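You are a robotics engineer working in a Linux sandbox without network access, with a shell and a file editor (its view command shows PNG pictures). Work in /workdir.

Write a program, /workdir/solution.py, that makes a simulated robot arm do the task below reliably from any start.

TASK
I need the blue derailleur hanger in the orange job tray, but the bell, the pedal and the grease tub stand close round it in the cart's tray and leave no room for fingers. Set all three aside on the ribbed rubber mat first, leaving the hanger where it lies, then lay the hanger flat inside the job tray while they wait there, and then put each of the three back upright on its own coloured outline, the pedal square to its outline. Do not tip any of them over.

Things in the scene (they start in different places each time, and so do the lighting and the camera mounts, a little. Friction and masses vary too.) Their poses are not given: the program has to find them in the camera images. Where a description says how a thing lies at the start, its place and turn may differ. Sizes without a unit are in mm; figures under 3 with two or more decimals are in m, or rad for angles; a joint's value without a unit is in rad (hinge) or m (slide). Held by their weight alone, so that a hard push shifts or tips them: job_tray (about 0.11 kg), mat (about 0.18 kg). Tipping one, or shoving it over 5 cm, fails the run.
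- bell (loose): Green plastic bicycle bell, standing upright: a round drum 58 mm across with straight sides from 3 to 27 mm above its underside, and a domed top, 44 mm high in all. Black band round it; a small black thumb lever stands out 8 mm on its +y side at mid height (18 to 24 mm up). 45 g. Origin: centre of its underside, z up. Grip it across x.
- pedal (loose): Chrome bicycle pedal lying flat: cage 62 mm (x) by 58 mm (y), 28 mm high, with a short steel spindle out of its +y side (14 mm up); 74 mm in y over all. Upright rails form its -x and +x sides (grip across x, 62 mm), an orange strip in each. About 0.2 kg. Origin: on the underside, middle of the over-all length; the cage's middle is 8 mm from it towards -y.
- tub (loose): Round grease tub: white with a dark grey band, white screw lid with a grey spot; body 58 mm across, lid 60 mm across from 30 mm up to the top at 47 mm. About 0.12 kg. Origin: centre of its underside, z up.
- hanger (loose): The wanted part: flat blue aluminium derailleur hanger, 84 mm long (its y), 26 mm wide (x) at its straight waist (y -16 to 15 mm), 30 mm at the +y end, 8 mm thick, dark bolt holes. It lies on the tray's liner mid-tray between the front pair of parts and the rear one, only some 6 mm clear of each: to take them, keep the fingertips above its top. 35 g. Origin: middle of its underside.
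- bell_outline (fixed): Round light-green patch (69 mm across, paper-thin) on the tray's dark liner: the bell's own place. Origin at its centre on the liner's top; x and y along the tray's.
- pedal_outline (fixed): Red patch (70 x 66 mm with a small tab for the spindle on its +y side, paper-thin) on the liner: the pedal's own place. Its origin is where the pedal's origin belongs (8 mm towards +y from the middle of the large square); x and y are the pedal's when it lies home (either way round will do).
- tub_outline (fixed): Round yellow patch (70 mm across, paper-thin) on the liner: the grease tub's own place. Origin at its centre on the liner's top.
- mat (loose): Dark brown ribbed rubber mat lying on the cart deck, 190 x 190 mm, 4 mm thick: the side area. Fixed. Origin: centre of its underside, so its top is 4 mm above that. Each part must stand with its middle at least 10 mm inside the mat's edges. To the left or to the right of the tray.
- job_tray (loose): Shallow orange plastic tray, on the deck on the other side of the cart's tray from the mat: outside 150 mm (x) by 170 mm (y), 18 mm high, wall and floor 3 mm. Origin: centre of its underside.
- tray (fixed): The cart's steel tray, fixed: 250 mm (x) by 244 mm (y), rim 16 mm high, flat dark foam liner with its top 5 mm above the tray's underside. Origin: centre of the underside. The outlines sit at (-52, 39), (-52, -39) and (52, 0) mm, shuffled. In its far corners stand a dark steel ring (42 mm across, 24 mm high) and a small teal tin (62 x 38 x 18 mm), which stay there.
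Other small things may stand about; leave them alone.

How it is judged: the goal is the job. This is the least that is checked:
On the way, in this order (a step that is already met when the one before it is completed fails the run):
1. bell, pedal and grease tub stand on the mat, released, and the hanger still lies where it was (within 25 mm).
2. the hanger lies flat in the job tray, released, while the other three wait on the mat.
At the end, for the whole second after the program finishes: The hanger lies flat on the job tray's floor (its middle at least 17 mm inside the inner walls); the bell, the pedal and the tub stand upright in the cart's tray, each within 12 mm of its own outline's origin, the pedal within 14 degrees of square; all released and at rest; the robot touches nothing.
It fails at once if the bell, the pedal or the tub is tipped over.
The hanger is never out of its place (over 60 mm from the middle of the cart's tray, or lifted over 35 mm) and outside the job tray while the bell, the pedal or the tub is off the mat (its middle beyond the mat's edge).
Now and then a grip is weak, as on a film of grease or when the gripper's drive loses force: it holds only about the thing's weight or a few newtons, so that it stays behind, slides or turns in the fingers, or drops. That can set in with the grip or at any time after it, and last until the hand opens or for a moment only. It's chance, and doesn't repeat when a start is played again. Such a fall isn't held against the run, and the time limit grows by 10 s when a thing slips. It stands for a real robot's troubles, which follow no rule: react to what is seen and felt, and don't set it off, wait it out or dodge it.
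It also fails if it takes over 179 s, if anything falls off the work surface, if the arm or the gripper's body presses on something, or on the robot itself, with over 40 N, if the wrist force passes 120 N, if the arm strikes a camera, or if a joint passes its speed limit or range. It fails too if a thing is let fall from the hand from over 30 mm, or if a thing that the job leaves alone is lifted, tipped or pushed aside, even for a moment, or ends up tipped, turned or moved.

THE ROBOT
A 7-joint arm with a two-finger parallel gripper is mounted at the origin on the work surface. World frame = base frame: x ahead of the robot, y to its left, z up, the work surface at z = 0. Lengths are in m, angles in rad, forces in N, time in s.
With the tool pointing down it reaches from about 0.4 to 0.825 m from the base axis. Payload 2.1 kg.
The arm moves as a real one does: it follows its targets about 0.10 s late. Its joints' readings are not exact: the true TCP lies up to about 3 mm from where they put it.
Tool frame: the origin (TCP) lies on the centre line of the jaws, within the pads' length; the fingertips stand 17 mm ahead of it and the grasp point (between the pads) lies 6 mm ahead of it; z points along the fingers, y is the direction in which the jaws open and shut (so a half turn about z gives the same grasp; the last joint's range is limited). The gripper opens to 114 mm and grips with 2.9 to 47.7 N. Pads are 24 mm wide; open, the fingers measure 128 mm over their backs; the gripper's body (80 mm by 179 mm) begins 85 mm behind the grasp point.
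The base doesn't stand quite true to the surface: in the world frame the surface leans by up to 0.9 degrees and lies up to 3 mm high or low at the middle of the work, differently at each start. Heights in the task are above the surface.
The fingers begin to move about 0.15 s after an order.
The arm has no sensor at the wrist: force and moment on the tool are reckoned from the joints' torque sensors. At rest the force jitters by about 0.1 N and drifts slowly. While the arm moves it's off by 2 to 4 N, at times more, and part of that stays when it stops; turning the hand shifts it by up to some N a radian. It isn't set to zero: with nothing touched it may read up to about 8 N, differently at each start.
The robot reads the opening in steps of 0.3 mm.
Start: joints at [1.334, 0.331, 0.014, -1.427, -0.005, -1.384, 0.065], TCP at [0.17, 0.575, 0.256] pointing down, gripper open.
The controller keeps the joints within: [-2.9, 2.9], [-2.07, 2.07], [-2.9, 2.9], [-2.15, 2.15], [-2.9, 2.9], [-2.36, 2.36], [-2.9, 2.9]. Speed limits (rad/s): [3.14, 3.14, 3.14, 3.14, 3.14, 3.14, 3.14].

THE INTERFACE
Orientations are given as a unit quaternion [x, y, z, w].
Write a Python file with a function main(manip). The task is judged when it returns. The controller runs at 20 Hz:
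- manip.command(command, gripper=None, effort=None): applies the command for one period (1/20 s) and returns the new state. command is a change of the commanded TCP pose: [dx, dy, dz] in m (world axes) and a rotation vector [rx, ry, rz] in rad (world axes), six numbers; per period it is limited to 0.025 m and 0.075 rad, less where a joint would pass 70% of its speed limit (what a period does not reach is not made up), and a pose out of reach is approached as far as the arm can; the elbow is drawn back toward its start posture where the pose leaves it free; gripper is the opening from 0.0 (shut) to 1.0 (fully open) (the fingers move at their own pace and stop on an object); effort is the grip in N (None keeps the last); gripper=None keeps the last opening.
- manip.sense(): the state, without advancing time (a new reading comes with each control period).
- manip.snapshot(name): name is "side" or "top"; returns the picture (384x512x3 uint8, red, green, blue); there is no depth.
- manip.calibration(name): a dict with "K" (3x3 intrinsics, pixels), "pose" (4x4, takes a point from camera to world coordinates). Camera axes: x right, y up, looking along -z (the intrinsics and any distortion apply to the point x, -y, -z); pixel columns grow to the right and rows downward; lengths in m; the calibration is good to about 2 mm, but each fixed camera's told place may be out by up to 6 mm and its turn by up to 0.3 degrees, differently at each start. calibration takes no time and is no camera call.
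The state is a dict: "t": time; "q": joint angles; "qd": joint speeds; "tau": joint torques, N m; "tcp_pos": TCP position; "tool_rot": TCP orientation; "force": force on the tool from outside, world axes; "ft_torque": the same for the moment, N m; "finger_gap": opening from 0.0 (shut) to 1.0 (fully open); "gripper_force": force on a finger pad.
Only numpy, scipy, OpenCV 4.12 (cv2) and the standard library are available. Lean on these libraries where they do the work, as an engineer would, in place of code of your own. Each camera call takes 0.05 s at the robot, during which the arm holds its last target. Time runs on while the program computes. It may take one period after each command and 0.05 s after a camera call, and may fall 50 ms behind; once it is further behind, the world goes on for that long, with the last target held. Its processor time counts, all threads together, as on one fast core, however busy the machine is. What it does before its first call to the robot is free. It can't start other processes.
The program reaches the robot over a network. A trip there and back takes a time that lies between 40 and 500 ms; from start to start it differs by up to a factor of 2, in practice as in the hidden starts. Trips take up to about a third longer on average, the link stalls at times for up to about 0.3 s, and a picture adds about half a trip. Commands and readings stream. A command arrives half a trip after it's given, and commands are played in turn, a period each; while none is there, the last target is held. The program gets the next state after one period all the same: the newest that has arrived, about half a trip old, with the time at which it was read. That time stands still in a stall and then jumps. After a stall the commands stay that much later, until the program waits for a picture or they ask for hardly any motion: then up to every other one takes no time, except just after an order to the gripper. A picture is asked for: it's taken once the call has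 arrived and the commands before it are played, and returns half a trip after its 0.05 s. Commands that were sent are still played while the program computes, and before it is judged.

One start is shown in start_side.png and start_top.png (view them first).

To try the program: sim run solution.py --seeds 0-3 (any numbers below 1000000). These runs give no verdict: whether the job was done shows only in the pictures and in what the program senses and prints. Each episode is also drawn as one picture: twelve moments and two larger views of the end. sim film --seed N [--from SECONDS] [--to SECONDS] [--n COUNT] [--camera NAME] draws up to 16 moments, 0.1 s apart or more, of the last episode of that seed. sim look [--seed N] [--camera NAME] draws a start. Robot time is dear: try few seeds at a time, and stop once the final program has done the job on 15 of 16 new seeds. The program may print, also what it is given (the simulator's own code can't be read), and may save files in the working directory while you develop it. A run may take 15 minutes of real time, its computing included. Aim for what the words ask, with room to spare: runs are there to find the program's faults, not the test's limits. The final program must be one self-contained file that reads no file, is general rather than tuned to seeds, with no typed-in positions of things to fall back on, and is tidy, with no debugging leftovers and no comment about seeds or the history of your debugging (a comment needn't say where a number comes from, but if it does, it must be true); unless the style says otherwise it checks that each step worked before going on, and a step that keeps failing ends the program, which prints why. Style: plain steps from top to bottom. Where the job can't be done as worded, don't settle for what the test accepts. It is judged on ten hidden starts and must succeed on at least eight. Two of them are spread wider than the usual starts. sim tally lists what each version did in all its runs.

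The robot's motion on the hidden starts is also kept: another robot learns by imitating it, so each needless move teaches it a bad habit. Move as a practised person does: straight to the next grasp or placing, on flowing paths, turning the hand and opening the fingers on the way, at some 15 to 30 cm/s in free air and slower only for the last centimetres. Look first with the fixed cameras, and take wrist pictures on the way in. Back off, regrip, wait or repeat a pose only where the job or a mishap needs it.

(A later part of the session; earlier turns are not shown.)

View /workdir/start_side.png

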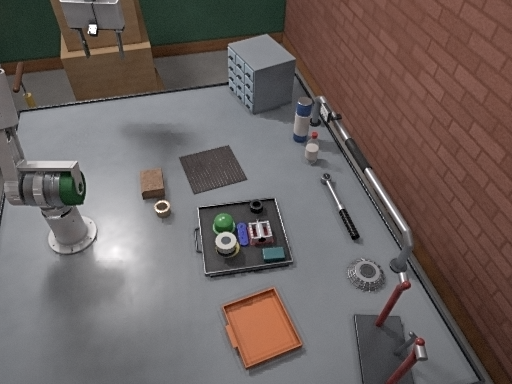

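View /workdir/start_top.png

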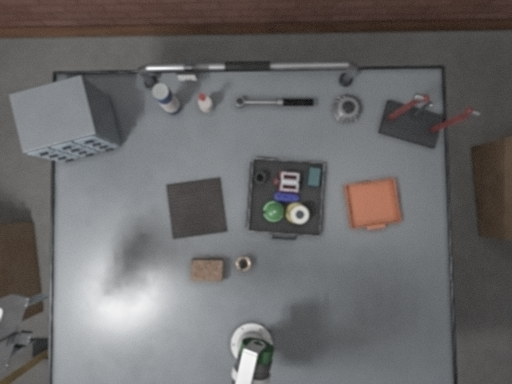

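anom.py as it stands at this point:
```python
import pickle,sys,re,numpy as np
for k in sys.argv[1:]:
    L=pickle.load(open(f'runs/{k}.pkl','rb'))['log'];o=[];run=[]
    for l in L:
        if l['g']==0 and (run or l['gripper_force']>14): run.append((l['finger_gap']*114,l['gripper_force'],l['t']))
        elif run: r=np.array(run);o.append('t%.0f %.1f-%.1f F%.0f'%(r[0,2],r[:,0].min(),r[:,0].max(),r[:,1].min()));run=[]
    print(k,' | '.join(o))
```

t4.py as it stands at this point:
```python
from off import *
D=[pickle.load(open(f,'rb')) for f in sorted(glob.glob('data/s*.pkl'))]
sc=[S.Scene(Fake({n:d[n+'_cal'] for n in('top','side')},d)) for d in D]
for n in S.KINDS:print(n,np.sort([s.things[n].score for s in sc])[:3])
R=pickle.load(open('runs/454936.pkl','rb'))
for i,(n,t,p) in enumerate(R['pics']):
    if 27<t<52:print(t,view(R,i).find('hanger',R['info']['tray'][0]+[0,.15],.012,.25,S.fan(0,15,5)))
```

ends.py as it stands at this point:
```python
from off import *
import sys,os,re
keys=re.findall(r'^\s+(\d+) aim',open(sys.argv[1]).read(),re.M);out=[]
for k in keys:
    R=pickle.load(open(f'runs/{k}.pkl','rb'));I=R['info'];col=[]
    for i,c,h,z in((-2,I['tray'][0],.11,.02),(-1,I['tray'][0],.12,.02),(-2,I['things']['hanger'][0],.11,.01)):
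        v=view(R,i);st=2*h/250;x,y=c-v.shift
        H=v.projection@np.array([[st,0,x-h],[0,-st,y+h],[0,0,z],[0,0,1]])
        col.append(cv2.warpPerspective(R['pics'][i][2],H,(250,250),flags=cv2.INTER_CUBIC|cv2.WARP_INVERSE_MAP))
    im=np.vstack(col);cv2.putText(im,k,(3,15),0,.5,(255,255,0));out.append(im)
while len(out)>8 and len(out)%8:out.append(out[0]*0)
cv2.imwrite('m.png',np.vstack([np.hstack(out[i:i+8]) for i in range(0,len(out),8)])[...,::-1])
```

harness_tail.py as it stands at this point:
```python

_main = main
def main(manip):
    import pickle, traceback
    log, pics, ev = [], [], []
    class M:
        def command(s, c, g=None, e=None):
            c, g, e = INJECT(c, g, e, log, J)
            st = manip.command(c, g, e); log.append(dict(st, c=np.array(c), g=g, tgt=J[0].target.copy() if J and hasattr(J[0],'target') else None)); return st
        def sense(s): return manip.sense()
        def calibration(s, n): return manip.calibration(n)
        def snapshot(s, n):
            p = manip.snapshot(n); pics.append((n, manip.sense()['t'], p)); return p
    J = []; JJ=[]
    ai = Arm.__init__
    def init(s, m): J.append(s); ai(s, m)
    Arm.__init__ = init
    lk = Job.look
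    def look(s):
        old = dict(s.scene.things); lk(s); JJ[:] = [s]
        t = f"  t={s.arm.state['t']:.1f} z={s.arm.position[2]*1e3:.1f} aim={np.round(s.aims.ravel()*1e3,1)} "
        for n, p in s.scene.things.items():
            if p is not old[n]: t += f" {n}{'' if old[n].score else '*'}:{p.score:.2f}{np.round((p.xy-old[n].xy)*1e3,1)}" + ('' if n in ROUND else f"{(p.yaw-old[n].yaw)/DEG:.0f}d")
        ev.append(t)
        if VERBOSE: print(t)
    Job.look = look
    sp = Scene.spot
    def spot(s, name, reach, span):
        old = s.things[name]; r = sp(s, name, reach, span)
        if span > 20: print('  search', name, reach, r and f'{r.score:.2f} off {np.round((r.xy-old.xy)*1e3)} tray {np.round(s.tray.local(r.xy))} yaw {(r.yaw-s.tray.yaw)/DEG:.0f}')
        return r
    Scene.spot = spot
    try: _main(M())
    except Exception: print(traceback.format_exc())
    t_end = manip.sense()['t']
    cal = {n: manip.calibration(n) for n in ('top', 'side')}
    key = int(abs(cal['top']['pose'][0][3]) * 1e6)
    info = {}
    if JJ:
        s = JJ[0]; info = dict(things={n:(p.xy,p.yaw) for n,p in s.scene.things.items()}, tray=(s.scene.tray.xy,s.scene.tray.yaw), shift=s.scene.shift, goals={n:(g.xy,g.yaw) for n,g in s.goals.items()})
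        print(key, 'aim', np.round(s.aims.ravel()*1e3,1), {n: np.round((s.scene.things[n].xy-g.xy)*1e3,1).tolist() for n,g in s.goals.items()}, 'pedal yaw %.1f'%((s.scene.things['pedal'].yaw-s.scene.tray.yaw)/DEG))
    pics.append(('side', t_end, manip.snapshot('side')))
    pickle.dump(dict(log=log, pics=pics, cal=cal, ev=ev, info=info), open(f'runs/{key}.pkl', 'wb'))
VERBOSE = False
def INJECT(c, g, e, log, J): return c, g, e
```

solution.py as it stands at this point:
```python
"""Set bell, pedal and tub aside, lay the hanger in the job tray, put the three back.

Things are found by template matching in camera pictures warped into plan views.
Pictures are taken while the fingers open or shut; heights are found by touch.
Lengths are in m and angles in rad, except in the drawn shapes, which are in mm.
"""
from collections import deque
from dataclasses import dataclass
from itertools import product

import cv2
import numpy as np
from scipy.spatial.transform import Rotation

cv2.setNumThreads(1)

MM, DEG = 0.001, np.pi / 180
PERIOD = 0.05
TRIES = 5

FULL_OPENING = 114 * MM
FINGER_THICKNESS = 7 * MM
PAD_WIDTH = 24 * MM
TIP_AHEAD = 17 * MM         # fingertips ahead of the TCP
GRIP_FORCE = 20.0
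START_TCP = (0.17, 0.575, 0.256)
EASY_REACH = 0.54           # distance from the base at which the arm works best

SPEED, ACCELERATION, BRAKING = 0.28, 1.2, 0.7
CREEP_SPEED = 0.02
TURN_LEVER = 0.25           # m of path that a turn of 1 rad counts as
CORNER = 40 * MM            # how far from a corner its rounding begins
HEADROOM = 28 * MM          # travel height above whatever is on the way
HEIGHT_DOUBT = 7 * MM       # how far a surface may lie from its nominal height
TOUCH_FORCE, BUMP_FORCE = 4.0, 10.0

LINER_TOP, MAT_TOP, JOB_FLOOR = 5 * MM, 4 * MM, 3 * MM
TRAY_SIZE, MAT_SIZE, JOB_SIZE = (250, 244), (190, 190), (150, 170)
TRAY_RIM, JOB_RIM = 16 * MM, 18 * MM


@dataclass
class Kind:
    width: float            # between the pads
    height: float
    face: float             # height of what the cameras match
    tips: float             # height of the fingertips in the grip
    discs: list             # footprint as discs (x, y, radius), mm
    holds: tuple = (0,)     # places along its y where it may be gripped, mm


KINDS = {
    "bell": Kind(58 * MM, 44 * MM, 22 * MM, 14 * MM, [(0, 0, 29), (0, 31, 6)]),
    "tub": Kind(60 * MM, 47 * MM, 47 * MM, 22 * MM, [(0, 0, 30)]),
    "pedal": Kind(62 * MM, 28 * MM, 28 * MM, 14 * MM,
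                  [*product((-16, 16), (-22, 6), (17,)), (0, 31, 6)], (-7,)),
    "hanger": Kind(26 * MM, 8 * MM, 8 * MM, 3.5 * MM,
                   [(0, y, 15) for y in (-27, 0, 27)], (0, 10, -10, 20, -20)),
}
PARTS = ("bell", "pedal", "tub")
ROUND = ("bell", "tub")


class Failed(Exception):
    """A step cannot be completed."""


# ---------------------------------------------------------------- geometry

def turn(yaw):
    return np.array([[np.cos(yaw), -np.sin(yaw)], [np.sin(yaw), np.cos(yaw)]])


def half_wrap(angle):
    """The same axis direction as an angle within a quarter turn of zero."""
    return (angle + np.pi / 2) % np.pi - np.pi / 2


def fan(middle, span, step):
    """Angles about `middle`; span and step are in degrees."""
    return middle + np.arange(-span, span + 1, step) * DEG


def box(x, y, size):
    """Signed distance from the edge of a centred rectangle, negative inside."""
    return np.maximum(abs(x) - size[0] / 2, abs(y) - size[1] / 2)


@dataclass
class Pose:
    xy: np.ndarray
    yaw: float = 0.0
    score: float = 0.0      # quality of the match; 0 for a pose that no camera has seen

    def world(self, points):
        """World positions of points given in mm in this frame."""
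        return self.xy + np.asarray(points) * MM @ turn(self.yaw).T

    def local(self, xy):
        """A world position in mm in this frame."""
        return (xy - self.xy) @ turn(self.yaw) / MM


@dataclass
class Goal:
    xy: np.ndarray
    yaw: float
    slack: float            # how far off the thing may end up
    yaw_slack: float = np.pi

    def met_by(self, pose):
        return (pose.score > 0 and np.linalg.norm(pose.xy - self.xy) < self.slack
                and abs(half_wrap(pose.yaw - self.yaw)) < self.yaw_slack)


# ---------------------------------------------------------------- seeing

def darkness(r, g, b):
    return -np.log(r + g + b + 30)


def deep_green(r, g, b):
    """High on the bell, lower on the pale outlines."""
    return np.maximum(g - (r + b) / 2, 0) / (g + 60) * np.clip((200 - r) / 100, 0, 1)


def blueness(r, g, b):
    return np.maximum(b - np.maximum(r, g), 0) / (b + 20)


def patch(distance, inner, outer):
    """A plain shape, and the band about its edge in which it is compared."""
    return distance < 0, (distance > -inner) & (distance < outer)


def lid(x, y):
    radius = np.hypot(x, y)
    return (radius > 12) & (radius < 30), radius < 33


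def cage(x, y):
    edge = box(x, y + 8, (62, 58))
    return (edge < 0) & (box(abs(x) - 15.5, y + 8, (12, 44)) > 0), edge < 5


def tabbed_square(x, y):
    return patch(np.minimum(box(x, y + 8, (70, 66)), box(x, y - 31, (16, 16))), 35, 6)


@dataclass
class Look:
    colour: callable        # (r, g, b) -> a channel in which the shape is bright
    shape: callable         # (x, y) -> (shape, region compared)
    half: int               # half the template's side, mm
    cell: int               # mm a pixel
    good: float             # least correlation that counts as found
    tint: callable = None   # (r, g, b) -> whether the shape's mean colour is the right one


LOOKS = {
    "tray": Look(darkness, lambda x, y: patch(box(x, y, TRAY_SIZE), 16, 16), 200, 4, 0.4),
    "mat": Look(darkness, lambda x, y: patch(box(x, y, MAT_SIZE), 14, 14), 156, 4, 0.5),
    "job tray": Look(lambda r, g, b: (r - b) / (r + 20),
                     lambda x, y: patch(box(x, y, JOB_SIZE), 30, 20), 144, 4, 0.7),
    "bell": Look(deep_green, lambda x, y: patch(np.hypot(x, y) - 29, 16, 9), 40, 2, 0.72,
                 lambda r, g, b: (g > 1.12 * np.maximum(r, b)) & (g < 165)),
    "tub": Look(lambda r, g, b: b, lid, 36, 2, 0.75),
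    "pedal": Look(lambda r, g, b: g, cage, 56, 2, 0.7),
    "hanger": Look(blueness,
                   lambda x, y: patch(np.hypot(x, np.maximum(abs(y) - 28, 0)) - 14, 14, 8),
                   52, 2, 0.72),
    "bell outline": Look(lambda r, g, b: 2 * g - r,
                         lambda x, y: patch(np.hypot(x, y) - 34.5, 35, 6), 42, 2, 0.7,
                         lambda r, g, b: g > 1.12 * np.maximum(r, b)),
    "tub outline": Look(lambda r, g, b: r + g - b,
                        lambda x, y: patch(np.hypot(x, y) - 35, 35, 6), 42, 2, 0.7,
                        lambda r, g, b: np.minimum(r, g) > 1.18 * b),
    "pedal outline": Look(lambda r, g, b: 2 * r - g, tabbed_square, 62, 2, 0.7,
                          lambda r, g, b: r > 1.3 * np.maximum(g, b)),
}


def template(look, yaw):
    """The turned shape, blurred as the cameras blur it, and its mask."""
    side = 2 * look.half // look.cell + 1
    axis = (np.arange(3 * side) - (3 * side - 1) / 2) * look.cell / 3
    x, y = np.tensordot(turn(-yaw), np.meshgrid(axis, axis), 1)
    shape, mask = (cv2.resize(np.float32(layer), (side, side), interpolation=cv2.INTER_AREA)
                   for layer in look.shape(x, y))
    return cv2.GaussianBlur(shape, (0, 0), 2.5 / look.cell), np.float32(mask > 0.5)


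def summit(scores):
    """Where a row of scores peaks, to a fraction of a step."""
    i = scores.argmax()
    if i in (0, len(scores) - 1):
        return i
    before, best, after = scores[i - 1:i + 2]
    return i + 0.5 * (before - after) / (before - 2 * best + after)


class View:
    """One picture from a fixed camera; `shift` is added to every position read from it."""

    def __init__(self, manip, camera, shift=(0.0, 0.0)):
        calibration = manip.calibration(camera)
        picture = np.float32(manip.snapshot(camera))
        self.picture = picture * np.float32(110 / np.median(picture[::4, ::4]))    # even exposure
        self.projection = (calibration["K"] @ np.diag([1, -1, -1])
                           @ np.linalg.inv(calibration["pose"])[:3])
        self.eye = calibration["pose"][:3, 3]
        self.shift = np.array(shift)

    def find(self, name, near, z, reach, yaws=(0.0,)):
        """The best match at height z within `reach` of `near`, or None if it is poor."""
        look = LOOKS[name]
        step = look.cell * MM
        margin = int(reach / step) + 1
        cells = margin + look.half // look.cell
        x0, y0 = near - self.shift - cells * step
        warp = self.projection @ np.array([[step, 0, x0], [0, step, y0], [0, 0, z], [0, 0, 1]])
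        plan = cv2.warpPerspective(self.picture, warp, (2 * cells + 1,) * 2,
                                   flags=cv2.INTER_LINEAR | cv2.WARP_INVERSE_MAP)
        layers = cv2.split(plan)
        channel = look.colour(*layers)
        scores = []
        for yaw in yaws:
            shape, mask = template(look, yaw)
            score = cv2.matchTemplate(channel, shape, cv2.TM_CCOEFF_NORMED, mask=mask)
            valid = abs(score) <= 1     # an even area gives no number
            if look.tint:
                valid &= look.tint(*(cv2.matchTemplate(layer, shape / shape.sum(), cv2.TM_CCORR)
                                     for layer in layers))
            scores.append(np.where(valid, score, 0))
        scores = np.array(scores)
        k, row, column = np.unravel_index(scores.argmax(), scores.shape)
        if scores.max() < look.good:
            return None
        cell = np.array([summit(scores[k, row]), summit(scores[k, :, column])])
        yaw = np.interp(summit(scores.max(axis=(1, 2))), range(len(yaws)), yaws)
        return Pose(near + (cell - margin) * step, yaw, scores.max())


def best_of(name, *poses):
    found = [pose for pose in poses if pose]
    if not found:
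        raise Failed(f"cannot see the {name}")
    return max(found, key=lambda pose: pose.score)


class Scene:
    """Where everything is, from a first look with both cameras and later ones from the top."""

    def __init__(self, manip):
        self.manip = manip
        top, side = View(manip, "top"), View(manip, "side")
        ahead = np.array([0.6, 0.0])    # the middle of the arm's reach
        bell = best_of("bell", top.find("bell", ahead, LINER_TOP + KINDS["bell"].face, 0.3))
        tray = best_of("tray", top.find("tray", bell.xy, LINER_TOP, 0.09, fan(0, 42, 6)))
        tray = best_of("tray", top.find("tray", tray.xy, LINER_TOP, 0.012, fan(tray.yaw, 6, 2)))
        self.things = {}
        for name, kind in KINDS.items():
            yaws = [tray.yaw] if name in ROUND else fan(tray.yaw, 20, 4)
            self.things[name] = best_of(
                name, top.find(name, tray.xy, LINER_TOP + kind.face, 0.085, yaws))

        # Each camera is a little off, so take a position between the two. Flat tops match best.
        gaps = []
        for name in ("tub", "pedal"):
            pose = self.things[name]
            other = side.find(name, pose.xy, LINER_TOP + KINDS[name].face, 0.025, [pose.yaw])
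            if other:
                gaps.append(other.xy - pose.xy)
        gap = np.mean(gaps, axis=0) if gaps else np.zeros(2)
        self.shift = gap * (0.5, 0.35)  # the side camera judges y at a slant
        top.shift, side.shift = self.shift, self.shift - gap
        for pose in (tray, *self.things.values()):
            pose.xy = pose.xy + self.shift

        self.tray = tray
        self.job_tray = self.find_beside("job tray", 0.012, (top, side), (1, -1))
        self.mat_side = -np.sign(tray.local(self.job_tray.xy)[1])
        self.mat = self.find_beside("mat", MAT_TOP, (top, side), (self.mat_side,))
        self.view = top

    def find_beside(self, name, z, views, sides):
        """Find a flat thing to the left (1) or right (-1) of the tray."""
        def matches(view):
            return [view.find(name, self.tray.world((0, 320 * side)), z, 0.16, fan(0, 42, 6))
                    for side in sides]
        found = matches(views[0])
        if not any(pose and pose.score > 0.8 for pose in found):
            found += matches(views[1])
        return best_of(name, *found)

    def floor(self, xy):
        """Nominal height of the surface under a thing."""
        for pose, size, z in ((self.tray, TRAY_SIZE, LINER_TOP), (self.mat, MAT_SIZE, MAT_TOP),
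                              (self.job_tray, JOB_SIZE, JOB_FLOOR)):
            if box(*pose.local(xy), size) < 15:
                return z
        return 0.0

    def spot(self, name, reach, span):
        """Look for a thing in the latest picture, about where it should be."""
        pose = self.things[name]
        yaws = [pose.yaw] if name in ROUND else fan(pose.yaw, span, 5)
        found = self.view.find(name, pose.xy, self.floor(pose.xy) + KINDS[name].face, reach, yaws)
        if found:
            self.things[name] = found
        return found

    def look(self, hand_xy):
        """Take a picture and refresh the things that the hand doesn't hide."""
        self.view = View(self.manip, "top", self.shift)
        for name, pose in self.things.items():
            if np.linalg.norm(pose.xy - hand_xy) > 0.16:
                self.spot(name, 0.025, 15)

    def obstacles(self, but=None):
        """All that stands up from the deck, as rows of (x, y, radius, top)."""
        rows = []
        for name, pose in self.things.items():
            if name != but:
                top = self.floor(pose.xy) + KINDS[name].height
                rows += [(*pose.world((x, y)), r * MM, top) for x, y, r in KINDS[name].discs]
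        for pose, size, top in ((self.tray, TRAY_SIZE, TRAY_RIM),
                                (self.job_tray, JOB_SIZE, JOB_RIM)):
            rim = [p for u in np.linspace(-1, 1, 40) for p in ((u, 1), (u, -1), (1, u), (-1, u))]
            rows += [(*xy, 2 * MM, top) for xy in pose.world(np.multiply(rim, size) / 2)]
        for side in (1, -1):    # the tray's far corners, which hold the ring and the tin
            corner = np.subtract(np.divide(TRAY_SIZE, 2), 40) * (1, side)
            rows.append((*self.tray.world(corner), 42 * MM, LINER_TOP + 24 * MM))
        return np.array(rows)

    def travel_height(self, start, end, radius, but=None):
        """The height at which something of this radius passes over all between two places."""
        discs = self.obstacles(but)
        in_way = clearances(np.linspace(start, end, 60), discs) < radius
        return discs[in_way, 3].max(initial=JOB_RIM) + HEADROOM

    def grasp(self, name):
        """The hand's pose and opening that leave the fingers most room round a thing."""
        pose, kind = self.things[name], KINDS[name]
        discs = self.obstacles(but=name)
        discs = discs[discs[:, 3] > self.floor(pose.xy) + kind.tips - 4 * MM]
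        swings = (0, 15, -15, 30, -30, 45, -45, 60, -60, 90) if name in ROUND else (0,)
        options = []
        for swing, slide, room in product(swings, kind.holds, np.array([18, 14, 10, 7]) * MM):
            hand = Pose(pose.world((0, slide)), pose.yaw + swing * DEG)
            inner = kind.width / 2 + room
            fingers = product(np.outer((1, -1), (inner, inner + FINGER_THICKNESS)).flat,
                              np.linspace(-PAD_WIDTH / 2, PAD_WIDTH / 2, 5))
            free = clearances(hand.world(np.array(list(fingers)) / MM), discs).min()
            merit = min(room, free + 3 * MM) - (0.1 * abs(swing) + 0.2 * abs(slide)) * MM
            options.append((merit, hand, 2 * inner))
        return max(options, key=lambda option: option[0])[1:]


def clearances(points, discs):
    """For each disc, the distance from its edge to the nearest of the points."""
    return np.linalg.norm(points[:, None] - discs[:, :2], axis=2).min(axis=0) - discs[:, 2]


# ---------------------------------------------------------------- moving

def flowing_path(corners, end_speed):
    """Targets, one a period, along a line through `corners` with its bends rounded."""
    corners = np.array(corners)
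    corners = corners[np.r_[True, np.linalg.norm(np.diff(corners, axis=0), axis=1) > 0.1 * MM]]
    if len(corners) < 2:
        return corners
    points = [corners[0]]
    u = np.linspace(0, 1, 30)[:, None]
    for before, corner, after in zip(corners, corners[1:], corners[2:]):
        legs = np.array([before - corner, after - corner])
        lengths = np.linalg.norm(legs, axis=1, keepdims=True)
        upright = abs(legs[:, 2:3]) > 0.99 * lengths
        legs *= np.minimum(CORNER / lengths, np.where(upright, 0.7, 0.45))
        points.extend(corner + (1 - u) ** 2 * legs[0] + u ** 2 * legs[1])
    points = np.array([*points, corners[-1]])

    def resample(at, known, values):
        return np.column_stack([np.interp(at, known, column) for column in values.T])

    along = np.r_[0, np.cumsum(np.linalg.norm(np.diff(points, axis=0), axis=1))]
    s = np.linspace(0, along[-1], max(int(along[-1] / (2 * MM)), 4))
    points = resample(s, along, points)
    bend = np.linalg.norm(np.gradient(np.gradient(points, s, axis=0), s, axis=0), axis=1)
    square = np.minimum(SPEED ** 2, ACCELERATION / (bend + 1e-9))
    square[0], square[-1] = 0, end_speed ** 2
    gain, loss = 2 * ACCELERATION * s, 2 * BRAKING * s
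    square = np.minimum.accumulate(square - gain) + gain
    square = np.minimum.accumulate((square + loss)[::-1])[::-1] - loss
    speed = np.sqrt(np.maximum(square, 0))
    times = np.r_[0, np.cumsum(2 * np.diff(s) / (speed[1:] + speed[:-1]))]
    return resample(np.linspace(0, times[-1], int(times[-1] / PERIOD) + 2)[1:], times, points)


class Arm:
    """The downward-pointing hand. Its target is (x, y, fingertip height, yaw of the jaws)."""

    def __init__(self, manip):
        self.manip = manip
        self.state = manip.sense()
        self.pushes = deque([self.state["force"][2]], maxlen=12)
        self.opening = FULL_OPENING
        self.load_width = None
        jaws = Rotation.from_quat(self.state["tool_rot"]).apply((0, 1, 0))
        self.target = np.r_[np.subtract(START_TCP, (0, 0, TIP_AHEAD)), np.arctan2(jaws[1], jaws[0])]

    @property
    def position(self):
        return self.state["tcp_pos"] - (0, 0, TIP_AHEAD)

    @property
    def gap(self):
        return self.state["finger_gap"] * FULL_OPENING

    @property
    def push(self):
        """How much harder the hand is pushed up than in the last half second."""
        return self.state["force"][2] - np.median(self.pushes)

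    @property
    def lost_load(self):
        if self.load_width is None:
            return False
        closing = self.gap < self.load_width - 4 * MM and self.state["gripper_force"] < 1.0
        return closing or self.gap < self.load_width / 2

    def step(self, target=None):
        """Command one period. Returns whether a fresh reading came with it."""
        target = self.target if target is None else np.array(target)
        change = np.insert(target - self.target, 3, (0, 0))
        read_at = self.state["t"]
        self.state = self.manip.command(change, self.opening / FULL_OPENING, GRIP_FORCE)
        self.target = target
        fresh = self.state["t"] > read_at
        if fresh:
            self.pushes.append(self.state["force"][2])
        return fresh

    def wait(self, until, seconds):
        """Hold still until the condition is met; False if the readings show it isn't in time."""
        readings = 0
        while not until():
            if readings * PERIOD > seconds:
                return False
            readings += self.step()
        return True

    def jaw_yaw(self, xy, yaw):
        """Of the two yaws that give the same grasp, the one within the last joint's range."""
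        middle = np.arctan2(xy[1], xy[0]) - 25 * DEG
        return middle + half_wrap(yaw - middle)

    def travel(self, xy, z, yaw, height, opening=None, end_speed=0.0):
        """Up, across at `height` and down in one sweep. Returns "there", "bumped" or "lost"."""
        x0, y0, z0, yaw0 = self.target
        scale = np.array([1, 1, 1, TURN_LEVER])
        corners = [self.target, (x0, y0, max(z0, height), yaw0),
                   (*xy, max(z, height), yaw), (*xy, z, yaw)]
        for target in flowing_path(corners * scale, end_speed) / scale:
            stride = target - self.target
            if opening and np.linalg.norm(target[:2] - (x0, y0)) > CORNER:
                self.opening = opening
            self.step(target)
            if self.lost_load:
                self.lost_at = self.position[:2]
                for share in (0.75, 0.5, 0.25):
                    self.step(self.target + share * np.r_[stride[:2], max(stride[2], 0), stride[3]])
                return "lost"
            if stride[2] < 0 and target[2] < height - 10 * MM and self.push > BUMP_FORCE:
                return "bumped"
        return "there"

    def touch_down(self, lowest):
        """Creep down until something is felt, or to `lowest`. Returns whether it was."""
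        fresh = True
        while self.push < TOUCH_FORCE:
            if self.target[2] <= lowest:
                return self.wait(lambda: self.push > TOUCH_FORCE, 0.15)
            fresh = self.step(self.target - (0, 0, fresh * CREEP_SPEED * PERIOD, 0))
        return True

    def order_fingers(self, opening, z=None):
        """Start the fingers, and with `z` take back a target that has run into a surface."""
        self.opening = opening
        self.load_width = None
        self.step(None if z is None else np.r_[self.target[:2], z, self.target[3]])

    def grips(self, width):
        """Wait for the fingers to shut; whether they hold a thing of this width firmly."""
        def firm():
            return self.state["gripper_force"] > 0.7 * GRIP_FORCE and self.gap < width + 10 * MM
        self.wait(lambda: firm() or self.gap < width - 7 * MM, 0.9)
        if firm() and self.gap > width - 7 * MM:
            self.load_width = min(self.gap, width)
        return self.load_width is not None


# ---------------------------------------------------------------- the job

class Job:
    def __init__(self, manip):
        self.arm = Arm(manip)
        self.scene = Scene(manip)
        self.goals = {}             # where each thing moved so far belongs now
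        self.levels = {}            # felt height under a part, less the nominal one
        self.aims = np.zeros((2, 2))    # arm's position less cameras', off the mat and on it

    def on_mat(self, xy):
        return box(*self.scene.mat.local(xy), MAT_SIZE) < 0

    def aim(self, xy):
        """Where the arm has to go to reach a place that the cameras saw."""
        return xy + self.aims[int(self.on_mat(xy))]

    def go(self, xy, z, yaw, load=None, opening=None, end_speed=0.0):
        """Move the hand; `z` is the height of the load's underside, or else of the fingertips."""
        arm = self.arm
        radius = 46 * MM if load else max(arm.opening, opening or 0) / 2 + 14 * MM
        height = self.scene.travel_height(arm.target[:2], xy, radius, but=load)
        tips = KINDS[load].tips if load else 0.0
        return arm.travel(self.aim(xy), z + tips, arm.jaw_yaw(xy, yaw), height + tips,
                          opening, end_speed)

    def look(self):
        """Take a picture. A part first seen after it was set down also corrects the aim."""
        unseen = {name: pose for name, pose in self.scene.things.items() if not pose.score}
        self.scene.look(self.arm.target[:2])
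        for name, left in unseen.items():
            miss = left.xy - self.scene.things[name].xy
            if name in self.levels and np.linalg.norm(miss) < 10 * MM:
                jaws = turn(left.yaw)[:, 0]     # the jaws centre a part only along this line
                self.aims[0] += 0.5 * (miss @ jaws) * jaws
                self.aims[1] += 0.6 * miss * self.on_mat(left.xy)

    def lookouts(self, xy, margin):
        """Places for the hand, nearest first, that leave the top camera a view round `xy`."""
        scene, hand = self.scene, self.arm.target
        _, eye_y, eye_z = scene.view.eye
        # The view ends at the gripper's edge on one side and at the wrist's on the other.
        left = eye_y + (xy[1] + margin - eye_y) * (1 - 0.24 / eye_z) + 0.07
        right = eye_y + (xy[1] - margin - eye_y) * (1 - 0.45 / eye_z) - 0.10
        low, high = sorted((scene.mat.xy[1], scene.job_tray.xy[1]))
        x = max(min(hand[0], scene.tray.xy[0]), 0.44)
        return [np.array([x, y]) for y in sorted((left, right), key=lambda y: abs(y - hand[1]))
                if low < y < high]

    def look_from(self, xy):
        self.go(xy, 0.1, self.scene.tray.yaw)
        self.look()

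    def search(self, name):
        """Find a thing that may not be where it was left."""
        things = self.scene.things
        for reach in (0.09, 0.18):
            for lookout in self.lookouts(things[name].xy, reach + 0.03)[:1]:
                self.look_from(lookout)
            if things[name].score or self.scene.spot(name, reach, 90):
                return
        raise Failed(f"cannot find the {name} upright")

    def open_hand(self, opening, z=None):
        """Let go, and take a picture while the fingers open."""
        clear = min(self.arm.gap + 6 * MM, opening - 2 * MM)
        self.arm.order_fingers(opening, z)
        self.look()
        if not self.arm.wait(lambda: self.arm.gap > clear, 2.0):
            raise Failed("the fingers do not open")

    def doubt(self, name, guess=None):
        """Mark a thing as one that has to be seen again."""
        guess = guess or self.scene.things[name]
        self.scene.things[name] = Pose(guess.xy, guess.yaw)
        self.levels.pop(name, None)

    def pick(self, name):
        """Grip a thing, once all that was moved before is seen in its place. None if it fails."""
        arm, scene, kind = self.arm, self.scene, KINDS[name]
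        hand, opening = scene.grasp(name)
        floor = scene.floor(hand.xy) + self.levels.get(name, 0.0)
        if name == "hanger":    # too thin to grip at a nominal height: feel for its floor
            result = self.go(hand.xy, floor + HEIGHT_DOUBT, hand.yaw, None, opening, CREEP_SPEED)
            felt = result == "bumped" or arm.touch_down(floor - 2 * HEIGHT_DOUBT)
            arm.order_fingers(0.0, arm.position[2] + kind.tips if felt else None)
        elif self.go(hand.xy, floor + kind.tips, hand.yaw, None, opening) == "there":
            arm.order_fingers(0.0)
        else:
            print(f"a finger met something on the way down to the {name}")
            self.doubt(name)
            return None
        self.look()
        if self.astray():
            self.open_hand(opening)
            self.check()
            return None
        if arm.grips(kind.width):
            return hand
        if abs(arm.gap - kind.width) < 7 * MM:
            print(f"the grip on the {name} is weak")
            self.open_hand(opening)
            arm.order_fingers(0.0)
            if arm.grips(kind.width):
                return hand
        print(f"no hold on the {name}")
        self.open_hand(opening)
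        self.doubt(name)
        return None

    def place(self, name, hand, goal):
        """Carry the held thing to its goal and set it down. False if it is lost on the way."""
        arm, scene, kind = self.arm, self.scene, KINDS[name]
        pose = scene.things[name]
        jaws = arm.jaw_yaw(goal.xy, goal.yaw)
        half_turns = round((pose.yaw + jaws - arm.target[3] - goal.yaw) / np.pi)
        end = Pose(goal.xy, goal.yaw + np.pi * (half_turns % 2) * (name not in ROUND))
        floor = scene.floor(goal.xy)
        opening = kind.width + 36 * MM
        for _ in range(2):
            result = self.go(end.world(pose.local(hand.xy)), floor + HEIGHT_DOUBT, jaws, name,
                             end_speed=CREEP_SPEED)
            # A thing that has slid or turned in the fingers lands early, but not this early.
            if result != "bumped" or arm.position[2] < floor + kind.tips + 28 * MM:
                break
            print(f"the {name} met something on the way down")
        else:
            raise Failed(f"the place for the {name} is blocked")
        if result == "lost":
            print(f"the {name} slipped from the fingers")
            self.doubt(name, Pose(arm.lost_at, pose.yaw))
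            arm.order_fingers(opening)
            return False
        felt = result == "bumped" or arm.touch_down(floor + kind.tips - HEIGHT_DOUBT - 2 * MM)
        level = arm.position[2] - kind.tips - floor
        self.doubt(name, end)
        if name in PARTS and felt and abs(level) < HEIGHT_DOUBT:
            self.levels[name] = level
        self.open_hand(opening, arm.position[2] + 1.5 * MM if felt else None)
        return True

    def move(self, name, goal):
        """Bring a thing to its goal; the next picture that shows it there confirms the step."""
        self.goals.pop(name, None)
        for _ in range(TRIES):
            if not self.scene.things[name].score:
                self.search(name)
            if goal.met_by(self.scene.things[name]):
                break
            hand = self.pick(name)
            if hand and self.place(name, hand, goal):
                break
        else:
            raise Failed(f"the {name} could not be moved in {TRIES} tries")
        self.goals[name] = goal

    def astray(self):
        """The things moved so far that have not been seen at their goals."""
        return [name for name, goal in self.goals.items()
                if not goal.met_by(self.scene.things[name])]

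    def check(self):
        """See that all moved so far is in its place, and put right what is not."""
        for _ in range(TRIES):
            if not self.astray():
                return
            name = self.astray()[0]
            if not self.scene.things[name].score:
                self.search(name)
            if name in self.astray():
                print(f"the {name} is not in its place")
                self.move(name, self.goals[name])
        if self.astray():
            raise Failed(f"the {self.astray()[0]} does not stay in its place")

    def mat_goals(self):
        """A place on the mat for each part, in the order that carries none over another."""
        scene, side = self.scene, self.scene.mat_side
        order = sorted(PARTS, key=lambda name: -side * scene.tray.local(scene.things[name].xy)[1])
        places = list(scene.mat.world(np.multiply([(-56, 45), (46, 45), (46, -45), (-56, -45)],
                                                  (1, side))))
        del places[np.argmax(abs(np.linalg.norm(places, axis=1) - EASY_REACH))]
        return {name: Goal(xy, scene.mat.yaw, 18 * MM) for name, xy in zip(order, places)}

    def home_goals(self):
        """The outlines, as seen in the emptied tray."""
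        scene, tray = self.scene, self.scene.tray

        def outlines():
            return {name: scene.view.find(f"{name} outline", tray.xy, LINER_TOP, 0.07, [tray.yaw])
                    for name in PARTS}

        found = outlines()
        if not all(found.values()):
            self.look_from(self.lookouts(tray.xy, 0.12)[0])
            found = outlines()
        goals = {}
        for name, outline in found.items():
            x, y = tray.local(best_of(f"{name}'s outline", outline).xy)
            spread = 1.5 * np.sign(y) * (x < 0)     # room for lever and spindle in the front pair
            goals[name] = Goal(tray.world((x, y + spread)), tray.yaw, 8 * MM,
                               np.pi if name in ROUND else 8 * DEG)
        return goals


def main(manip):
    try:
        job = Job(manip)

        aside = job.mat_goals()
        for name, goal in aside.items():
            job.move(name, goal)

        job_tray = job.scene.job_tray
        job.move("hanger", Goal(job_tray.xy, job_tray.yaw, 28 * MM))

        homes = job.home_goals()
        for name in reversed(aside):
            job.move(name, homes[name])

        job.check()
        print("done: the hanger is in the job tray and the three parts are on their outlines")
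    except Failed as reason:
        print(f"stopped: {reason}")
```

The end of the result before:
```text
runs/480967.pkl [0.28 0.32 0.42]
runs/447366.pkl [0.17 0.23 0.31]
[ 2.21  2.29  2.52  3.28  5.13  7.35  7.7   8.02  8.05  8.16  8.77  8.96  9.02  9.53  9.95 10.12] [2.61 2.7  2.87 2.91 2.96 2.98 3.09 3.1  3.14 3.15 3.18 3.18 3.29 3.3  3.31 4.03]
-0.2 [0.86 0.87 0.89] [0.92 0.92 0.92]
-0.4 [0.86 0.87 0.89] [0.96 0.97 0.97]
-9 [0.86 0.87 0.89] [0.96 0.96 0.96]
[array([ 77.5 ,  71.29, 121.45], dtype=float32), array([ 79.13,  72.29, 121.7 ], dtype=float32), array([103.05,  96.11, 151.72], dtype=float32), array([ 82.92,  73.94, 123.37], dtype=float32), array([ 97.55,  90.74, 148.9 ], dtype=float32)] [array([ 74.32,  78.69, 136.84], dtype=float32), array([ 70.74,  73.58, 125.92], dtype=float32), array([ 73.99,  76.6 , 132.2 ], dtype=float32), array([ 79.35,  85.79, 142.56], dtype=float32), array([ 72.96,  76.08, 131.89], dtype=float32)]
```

```bash
cd /workdir; python3 - <<'E'
s=open('solution.py').read()
def rep(a,b):
    global s
    assert s.count(a)==1,a
    s=s.replace(a,b)
rep("np.maximum(b - np.maximum(r, g), 0) / (b + 20)","np.maximum((b - np.maximum(r, g)) / (b + 20), -0.4)")
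rep("HEADROOM = 28 * MM","HEADROOM = 24 * MM")
rep("max(initial=JOB_RIM)","max(initial=TRAY_RIM)")
rep("        self.load_width = None\n        jaws","        self.load_width = None\n        self.sink_rate = 0.0\n        self.lost_at = None\n        jaws")
rep('''    @property
    def lost_load(self):''','''    @property
    def touching(self):
        return self.push > TOUCH_FORCE and self.sink_rate < 0.6 * CREEP_SPEED

    @property
    def lost_load(self):''')
rep('''        read_at = self.state["t"]
''','''        read_at, z = self.state["t"], self.position[2]
''')
rep('''            self.pushes.append(self.state["force"][2])
''','''            self.pushes.append(self.state["force"][2])
            self.sink_rate = (z - self.position[2]) / (self.state["t"] - read_at)
''')
rep('''        fresh = True
        while self.push < TOUCH_FORCE:
            if self.target[2] <= lowest:
                return self.wait(lambda: self.push > TOUCH_FORCE, 0.15)
            fresh = self.step(self.target - (0, 0, fresh * CREEP_SPEED * PERIOD, 0))
''','''        fresh = True
        while not self.touching:
            if self.target[2] <= lowest:
                return self.wait(lambda: self.touching, 0.15)
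            go_on = fresh and self.push < BUMP_FORCE    # hold still while the link stalls
            fresh = self.step(self.target - (0, 0, go_on * CREEP_SPEED * PERIOD, 0))
''')
rep('''            result = self.go(hand.xy, floor + HEIGHT_DOUBT, hand.yaw, None, opening, CREEP_SPEED)
            felt = result == "bumped" or arm.touch_down(''','''            self.go(hand.xy, floor + HEIGHT_DOUBT, hand.yaw, None, opening, CREEP_SPEED)
            felt = arm.touch_down(''')
rep('felt = result == "bumped" or arm.touch_down(floor + kind','felt = arm.touch_down(floor + kind')
rep('''        print("done: the hanger is in the job tray and the three parts are on their outlines")''','''        print("done: the hanger was seen in the job tray and the three parts on their outlines")''')
open('solution.py','w').write(s)
E
cat > weak.py <<'E'
_w = dict(n=0, k=0)
def INJECT(c, g, e, log, J):
    a = J[0]
    if getattr(a, 'load_width', None) is None: _w['n'] = 0; return c, g, e
    _w['n'] += 1
    return c, g, 2.9
E
cat solution.py harness_tail.py weak.py | sed 's/^VERBOSE = False/VERBOSE = True/' > devi.py; sim run devi.py --seeds 16 > r.log; grep -v drawn r.log;  python3 anom.py 435986; sed -n '/^class Job/,$p' solution.py
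```

```text
seed 16: ran (41.48 s, 0.26 s of it while the program computed)
  peaks (forces smoothed over 0.04 s; joint_speed as a share of its limit): {'wrist_N': 12.96, 'joint_speed': 0.27}
  printed:
      t=3.5 z=22.2 aim=[0. 0. 0. 0.] 
      t=6.7 z=14.5 aim=[0. 0. 0. 0.]  tub:0.95[0. 0.] pedal:0.92[-0.2 -0. ]1d hanger:0.91[ 0.3 -0.4]-0d
      t=9.2 z=22.4 aim=[ 0.7  0.   0.8 -0.1]  bell*:0.90[-1.3  0.1]
      t=12.0 z=21.4 aim=[ 0.7  0.   0.8 -0.1]  tub:0.94[ 0. -0.] hanger:0.87[-3.8 -0.6]0d
      t=14.4 z=32.2 aim=[0.6 0.  0.7 1.7]  bell:0.92[ 0.1 -0.2] pedal*:0.90[ 0.2 -3. ]0d
      t=17.2 z=23.0 aim=[0.6 0.  0.7 1.7]  hanger:0.85[1.7 4.1]1d
      t=19.6 z=8.6 aim=[1.2 0.  1.4 1.8]  bell:0.90[0.  0.2] tub*:0.94[-1.2 -0.1] pedal:0.90[-0.2  0. ]-1d
      t=22.1 z=10.0 aim=[1.2 0.  1.4 1.8]  bell:0.91[ 0.1 -0.1] tub:0.96[0.2 0.1] pedal:0.92[0.2 0. ]0d
      t=25.2 z=27.4 aim=[1.2 0.  1.4 1.8]  hanger*:0.96[-1.4 -2.9]-1d
      t=28.0 z=25.5 aim=[1.2 0.  1.4 1.8]  bell:0.92[ 0.  -0.1] pedal:0.90[ 0.1 -0.1]-0d hanger:0.96[-0.1  0.4]0d
      t=30.4 z=25.4 aim=[2.1 0.  1.4 1.8]  tub*:0.94[-1.7 -0.7] hanger:0.96[ 0.  -0.2]-0d
      t=33.1 z=24.3 aim=[2.1 0.  1.4 1.8]  bell:0.90[-0.2  0.4] hanger:0.96[-0.   0.1]0d
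      t=35.6 z=20.1 aim=[ 2.7 -0.   1.4  1.8]  tub:0.95[ 0.1 -0. ] pedal*:0.88[-1.1  1.3]-0d hanger:0.96[ 0.  -0.1]0d
      t=38.5 z=16.5 aim=[ 2.7 -0.   1.4  1.8]  hanger:0.96[ 0.  -0.1]-0d
      t=39.9 z=99.2 aim=[ 2.7 -0.   1.4  1.8]  bell*:0.91[-0.2 -2.2] tub:0.95[-0.  0.] pedal:0.90[-0.1 -0. ]-0d hanger:0.96[-0.1  0.2]-0d
    done: the hanger was seen in the job tray and the three parts on their outlines
    435986 aim [ 2.7 -0.   1.4  1.8] {'hanger': [-1.6, -2.7], 'tub': [-1.6, -0.7], 'pedal': [-1.2, 1.3], 'bell': [-0.2, -2.2]} pedal yaw -0.4
1 run
435986 t4 57.4-58.0 F3 | t10 62.0-62.3 F3 | t15 59.4-60.0 F3 | t20 25.8-26.1 F3 | t26 59.4-60.0 F3 | t31 62.0-62.3 F3 | t36 57.4-58.0 F3
class Job:
    def __init__(self, manip):
        self.arm = Arm(manip)
        self.scene = Scene(manip)
        self.goals = {}             # where each thing moved so far belongs now
        self.levels = {}            # felt height under a part, less the nominal one
        self.aims = np.zeros((2, 2))    # arm's position less cameras', off the mat and on it

    def on_mat(self, xy):
        return box(*self.scene.mat.local(xy), MAT_SIZE) < 0

    def aim(self, xy):
        """Where the arm has to go to reach a place that the cameras saw."""
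        return xy + self.aims[int(self.on_mat(xy))]

    def go(self, xy, z, yaw, load=None, opening=None, end_speed=0.0):
        """Move the hand; `z` is the height of the load's underside, or else of the fingertips."""
        arm = self.arm
        radius = 46 * MM if load else max(arm.opening, opening or 0) / 2 + 14 * MM
        height = self.scene.travel_height(arm.target[:2], xy, radius, but=load)
        tips = KINDS[load].tips if load else 0.0
        return arm.travel(self.aim(xy), z + tips, arm.jaw_yaw(xy, yaw), height + tips,
                          opening, end_speed)

    def look(self):
        """Take a picture. A part first seen after it was set down also corrects the aim."""
        unseen = {name: pose for name, pose in self.scene.things.items() if not pose.score}
        self.scene.look(self.arm.target[:2])
        for name, left in unseen.items():
            miss = left.xy - self.scene.things[name].xy
            if name in self.levels and np.linalg.norm(miss) < 10 * MM:
                jaws = turn(left.yaw)[:, 0]     # the jaws centre a part only along this line
                self.aims[0] += 0.5 * (miss @ jaws) * jaws
                self.aims[1] += 0.6 * miss * self.on_mat(left.xy)

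    def lookouts(self, xy, margin):
        """Places for the hand, nearest first, that leave the top camera a view round `xy`."""
        scene, hand = self.scene, self.arm.target
        _, eye_y, eye_z = scene.view.eye
        # The view ends at the gripper's edge on one side and at the wrist's on the other.
        left = eye_y + (xy[1] + margin - eye_y) * (1 - 0.24 / eye_z) + 0.07
        right = eye_y + (xy[1] - margin - eye_y) * (1 - 0.45 / eye_z) - 0.10
        low, high = sorted((scene.mat.xy[1], scene.job_tray.xy[1]))
        x = max(min(hand[0], scene.tray.xy[0]), 0.44)
        return [np.array([x, y]) for y in sorted((left, right), key=lambda y: abs(y - hand[1]))
                if low < y < high]

    def look_from(self, xy):
        self.go(xy, 0.1, self.scene.tray.yaw)
        self.look()

    def search(self, name):
        """Find a thing that may not be where it was left."""
        things = self.scene.things
        for reach in (0.09, 0.18):
            for lookout in self.lookouts(things[name].xy, reach + 0.03)[:1]:
                self.look_from(lookout)
            if things[name].score or self.scene.spot(name, reach, 90):
                return
        raise Failed(f"cannot find the {name} upright")

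    def open_hand(self, opening, z=None):
        """Let go, and take a picture while the fingers open."""
        clear = min(self.arm.gap + 6 * MM, opening - 2 * MM)
        self.arm.order_fingers(opening, z)
        self.look()
        if not self.arm.wait(lambda: self.arm.gap > clear, 2.0):
            raise Failed("the fingers do not open")

    def doubt(self, name, guess=None):
        """Mark a thing as one that has to be seen again."""
        guess = guess or self.scene.things[name]
        self.scene.things[name] = Pose(guess.xy, guess.yaw)
        self.levels.pop(name, None)

    def pick(self, name):
        """Grip a thing, once all that was moved before is seen in its place. None if it fails."""
        arm, scene, kind = self.arm, self.scene, KINDS[name]
        hand, opening = scene.grasp(name)
        floor = scene.floor(hand.xy) + self.levels.get(name, 0.0)
        if name == "hanger":    # too thin to grip at a nominal height: feel for its floor
            self.go(hand.xy, floor + HEIGHT_DOUBT, hand.yaw, None, opening, CREEP_SPEED)
            felt = arm.touch_down(floor - 2 * HEIGHT_DOUBT)
            arm.order_fingers(0.0, arm.position[2] + kind.tips if felt else None)
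        elif self.go(hand.xy, floor + kind.tips, hand.yaw, None, opening) == "there":
            arm.order_fingers(0.0)
        else:
            print(f"a finger met something on the way down to the {name}")
            self.doubt(name)
            return None
        self.look()
        if self.astray():
            self.open_hand(opening)
            self.check()
            return None
        if arm.grips(kind.width):
            return hand
        if abs(arm.gap - kind.width) < 7 * MM:
            print(f"the grip on the {name} is weak")
            self.open_hand(opening)
            arm.order_fingers(0.0)
            if arm.grips(kind.width):
                return hand
        print(f"no hold on the {name}")
        self.open_hand(opening)
        self.doubt(name)
        return None

    def place(self, name, hand, goal):
        """Carry the held thing to its goal and set it down. False if it is lost on the way."""
        arm, scene, kind = self.arm, self.scene, KINDS[name]
        pose = scene.things[name]
        jaws = arm.jaw_yaw(goal.xy, goal.yaw)
        half_turns = round((pose.yaw + jaws - arm.target[3] - goal.yaw) / np.pi)
        end = Pose(goal.xy, goal.yaw + np.pi * (half_turns % 2) * (name not in ROUND))
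        floor = scene.floor(goal.xy)
        opening = kind.width + 36 * MM
        for _ in range(2):
            result = self.go(end.world(pose.local(hand.xy)), floor + HEIGHT_DOUBT, jaws, name,
                             end_speed=CREEP_SPEED)
            # A thing that has slid or turned in the fingers lands early, but not this early.
            if result != "bumped" or arm.position[2] < floor + kind.tips + 28 * MM:
                break
            print(f"the {name} met something on the way down")
        else:
            raise Failed(f"the place for the {name} is blocked")
        if result == "lost":
            print(f"the {name} slipped from the fingers")
            self.doubt(name, Pose(arm.lost_at, pose.yaw))
            arm.order_fingers(opening)
            return False
        felt = arm.touch_down(floor + kind.tips - HEIGHT_DOUBT - 2 * MM)
        level = arm.position[2] - kind.tips - floor
        self.doubt(name, end)
        if name in PARTS and felt and abs(level) < HEIGHT_DOUBT:
            self.levels[name] = level
        self.open_hand(opening, arm.position[2] + 1.5 * MM if felt else None)
        return True

    def move(self, name, goal):
        """Bring a thing to its goal; the next picture that shows it there confirms the step."""
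        self.goals.pop(name, None)
        for _ in range(TRIES):
            if not self.scene.things[name].score:
                self.search(name)
            if goal.met_by(self.scene.things[name]):
                break
            hand = self.pick(name)
            if hand and self.place(name, hand, goal):
                break
        else:
            raise Failed(f"the {name} could not be moved in {TRIES} tries")
        self.goals[name] = goal

    def astray(self):
        """The things moved so far that have not been seen at their goals."""
        return [name for name, goal in self.goals.items()
                if not goal.met_by(self.scene.things[name])]

    def check(self):
        """See that all moved so far is in its place, and put right what is not."""
        for _ in range(TRIES):
            if not self.astray():
                return
            name = self.astray()[0]
            if not self.scene.things[name].score:
                self.search(name)
            if name in self.astray():
                print(f"the {name} is not in its place")
                self.move(name, self.goals[name])
        if self.astray():
            raise Failed(f"the {self.astray()[0]} does not stay in its place")

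    def mat_goals(self):
        """A place on the mat for each part, in the order that carries none over another."""
        scene, side = self.scene, self.scene.mat_side
        order = sorted(PARTS, key=lambda name: -side * scene.tray.local(scene.things[name].xy)[1])
        places = list(scene.mat.world(np.multiply([(-56, 45), (46, 45), (46, -45), (-56, -45)],
                                                  (1, side))))
        del places[np.argmax(abs(np.linalg.norm(places, axis=1) - EASY_REACH))]
        return {name: Goal(xy, scene.mat.yaw, 18 * MM) for name, xy in zip(order, places)}

    def home_goals(self):
        """The outlines, as seen in the emptied tray."""
        scene, tray = self.scene, self.scene.tray

        def outlines():
            return {name: scene.view.find(f"{name} outline", tray.xy, LINER_TOP, 0.07, [tray.yaw])
                    for name in PARTS}

        found = outlines()
        if not all(found.values()):
            self.look_from(self.lookouts(tray.xy, 0.12)[0])
            found = outlines()
        goals = {}
        for name, outline in found.items():
            x, y = tray.local(best_of(f"{name}'s outline", outline).xy)
            spread = 1.5 * np.sign(y) * (x < 0)     # room for lever and spindle in the front pair
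            goals[name] = Goal(tray.world((x, y + spread)), tray.yaw, 8 * MM,
                               np.pi if name in ROUND else 8 * DEG)
        return goals


def main(manip):
    try:
        job = Job(manip)

        aside = job.mat_goals()
        for name, goal in aside.items():
            job.move(name, goal)

        job_tray = job.scene.job_tray
        job.move("hanger", Goal(job_tray.xy, job_tray.yaw, 28 * MM))

        homes = job.home_goals()
        for name in reversed(aside):
            job.move(name, homes[name])

        job.check()
        print("done: the hanger was seen in the job tray and the three parts on their outlines")
    except Failed as reason:
        print(f"stopped: {reason}")
```

```bash
cd /workdir; python3 - <<'E'
s=open('solution.py').read()
def rep(a,b):
    global s
    assert s.count(a)==1,a
    s=s.replace(a,b)
rep('''        if scores.max() < look.good:
''','''        if scores.max() < look.good or {row, column} & {0, 2 * margin}:
''')
rep('''"""The best match at height z within `reach` of `near`, or None if it is poor."""''','''"""The best match at height z about `near`; None if it is poor or beyond `reach`."""''')
rep('''        """Take a picture and refresh the things that the hand doesn't hide."""
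''','''        """Take a picture and refresh what is clear of the hand; look closer for the unseen."""
''')
rep("hand_xy) > 0.16:","hand_xy) > (0.16 if pose.score else 0.07):")
rep('''            self.doubt(name, Pose(arm.lost_at, pose.yaw))
''','''            self.doubt(name, Pose(arm.lost_at, pose.yaw))
            for other in KINDS:     # it may have knocked its neighbours
                if np.linalg.norm(scene.things[other].xy - arm.lost_at) < 0.1:
                    self.doubt(other)
''')
rep('''        half_turns = round(''','''        # The last joint's range may leave the thing the other way round.
        half_turns = round(''')
rep('''        del places[''','''        # Of the mat's four quarters, leave out the one that is most awkward to reach.
        del places[''')
rep("in the order that carries none over another","starting with the part nearest to it")
rep("# distance from the base at which the arm works best","# a comfortable distance from the base")
rep('''        self.goals = {}             # where each thing moved so far belongs now
        self.levels = {}            # felt height under a part, less the nominal one
''','''        self.goals = {}                 # where each thing moved so far belongs now
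        self.levels = {}                # felt height under a part, less the nominal one
''')
rep("class Job:\n","class Job:\n    \"\"\"Picking, placing and checking, with what the arm and the cameras have learnt.\"\"\"\n\n")
open('solution.py','w').write(s)
E
python3 t4.py | head -4; awk 'length>100' solution.py
cat solution.py harness_tail.py inject.py > devi.py; sim run devi.py --seeds 17-19 > r.log; grep -v drawn r.log; python3 ends.py r.log
```

View /workdir/m.png

```text
bell [0.81 0.82 0.84]
tub [0.92 0.93 0.93]
pedal [0.86 0.88 0.88]
hanger [0.86 0.87 0.89]
seed 17: ran (50.93 s, 0.53 s of it while the program computed)
  peaks (forces smoothed over 0.04 s; joint_speed as a share of its limit): {'wrist_N': 12.79, 'joint_speed': 0.28}
  printed:
      [drop ordered t=15.1 step 4 width 62]
    the pedal slipped from the fingers
      search pedal 0.09 0.89 off [12. 71.] tray [-58.  23.] yaw 2
      [drop ordered t=24.0 step 10 width 26]
    the hanger slipped from the fingers
      search hanger 0.09 0.84 off [  7. -56.] tray [-20. 111.] yaw 7
      [drop ordered t=33.4 step 0 width 62]
    the pedal slipped from the fingers
      search pedal 0.09 0.87 off [-13. -11.] tray [-114. -242.] yaw -7
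      [drop ordered t=46.3 step 9 width 60]
    the tub slipped from the fingers
      search tub 0.09 None
      search tub 0.18 None
    stopped: cannot find the tub upright
    446685 aim [ 7.6 -0.9  6.9 -2.5] {'hanger': [12.0, -1.4], 'pedal': [-1.5, -3.1], 'bell': [-2.3, 1.6]} pedal yaw 0.7
seed 18: ran (43.57 s, 0.44 s of it while the program computed)
  peaks (forces smoothed over 0.04 s; joint_speed as a share of its limit): {'wrist_N': 17.66, 'joint_speed': 0.25}
  printed:
      [drop ordered t=3.9 step 10 width 62]
    the pedal slipped from the fingers
      search pedal 0.09 0.82 off [  0. -54.] tray [-90.  99.] yaw 1
      [drop ordered t=12.4 step 10 width 58]
    the bell slipped from the fingers
      search bell 0.09 0.90 off [ 10. -69.] tray [18. 70.] yaw 0
      [drop ordered t=20.6 step 0 width 59]
    the tub slipped from the fingers
      [drop ordered t=29.5 step 14 width 26]
    the hanger slipped from the fingers
      search hanger 0.09 0.96 off [ 3. 37.] tray [   9. -174.] yaw -2
      [drop ordered t=39.5 step 12 width 59]
    the tub slipped from the fingers
      search tub 0.09 None
      search tub 0.18 None
    stopped: cannot find the tub upright
    462414 aim [-1.1 -0.1 -1.5  1.5] {'pedal': [2.8, -1.3], 'bell': [-1.6, -1.9], 'hanger': [-1.8, 3.0]} pedal yaw 7.9
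seed 19: ran (65.61 s, 0.57 s of it while the program computed)
  peaks (forces smoothed over 0.04 s; joint_speed as a share of its limit): {'wrist_N': 27.41, 'joint_speed': 0.3}
  printed:
      [drop ordered t=4.7 step 13 width 57]
    the bell slipped from the fingers
      search bell 0.09 0.96 off [ -9. -58.] tray [-90. 192.] yaw 0
      [drop ordered t=13.8 step 9 width 62]
    the pedal slipped from the fingers
      search pedal 0.09 0.77 off [ -9. -47.] tray [26. 97.] yaw -7
    a finger met something on the way down to the pedal
    a finger met something on the way down to the pedal
      [drop ordered t=32.5 step 15 width 26]
    the hanger slipped from the fingers
      search hanger 0.09 0.96 off [18. 65.] tray [ -16. -175.] yaw -3
      [drop ordered t=42.2 step 11 width 60]
    the tub slipped from the fingers
      search tub 0.09 0.87 off [14. 36.] tray [-20.  99.] yaw 6
      [drop ordered t=50.8 step 7 width 62]
    the pedal slipped from the fingers
      search pedal 0.09 0.85 off [ 2. 67.] tray [ 16. 277.] yaw 2
    done: the hanger was seen in the job tray and the three parts on their outlines
    457877 aim [-1.7 -0.  -2.2  2.2] {'hanger': [-0.2, -1.3], 'tub': [0.9, 5.9], 'pedal': [-0.6, 0.2], 'bell': [0.0, -1.3]} pedal yaw 0.4
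3 run
```

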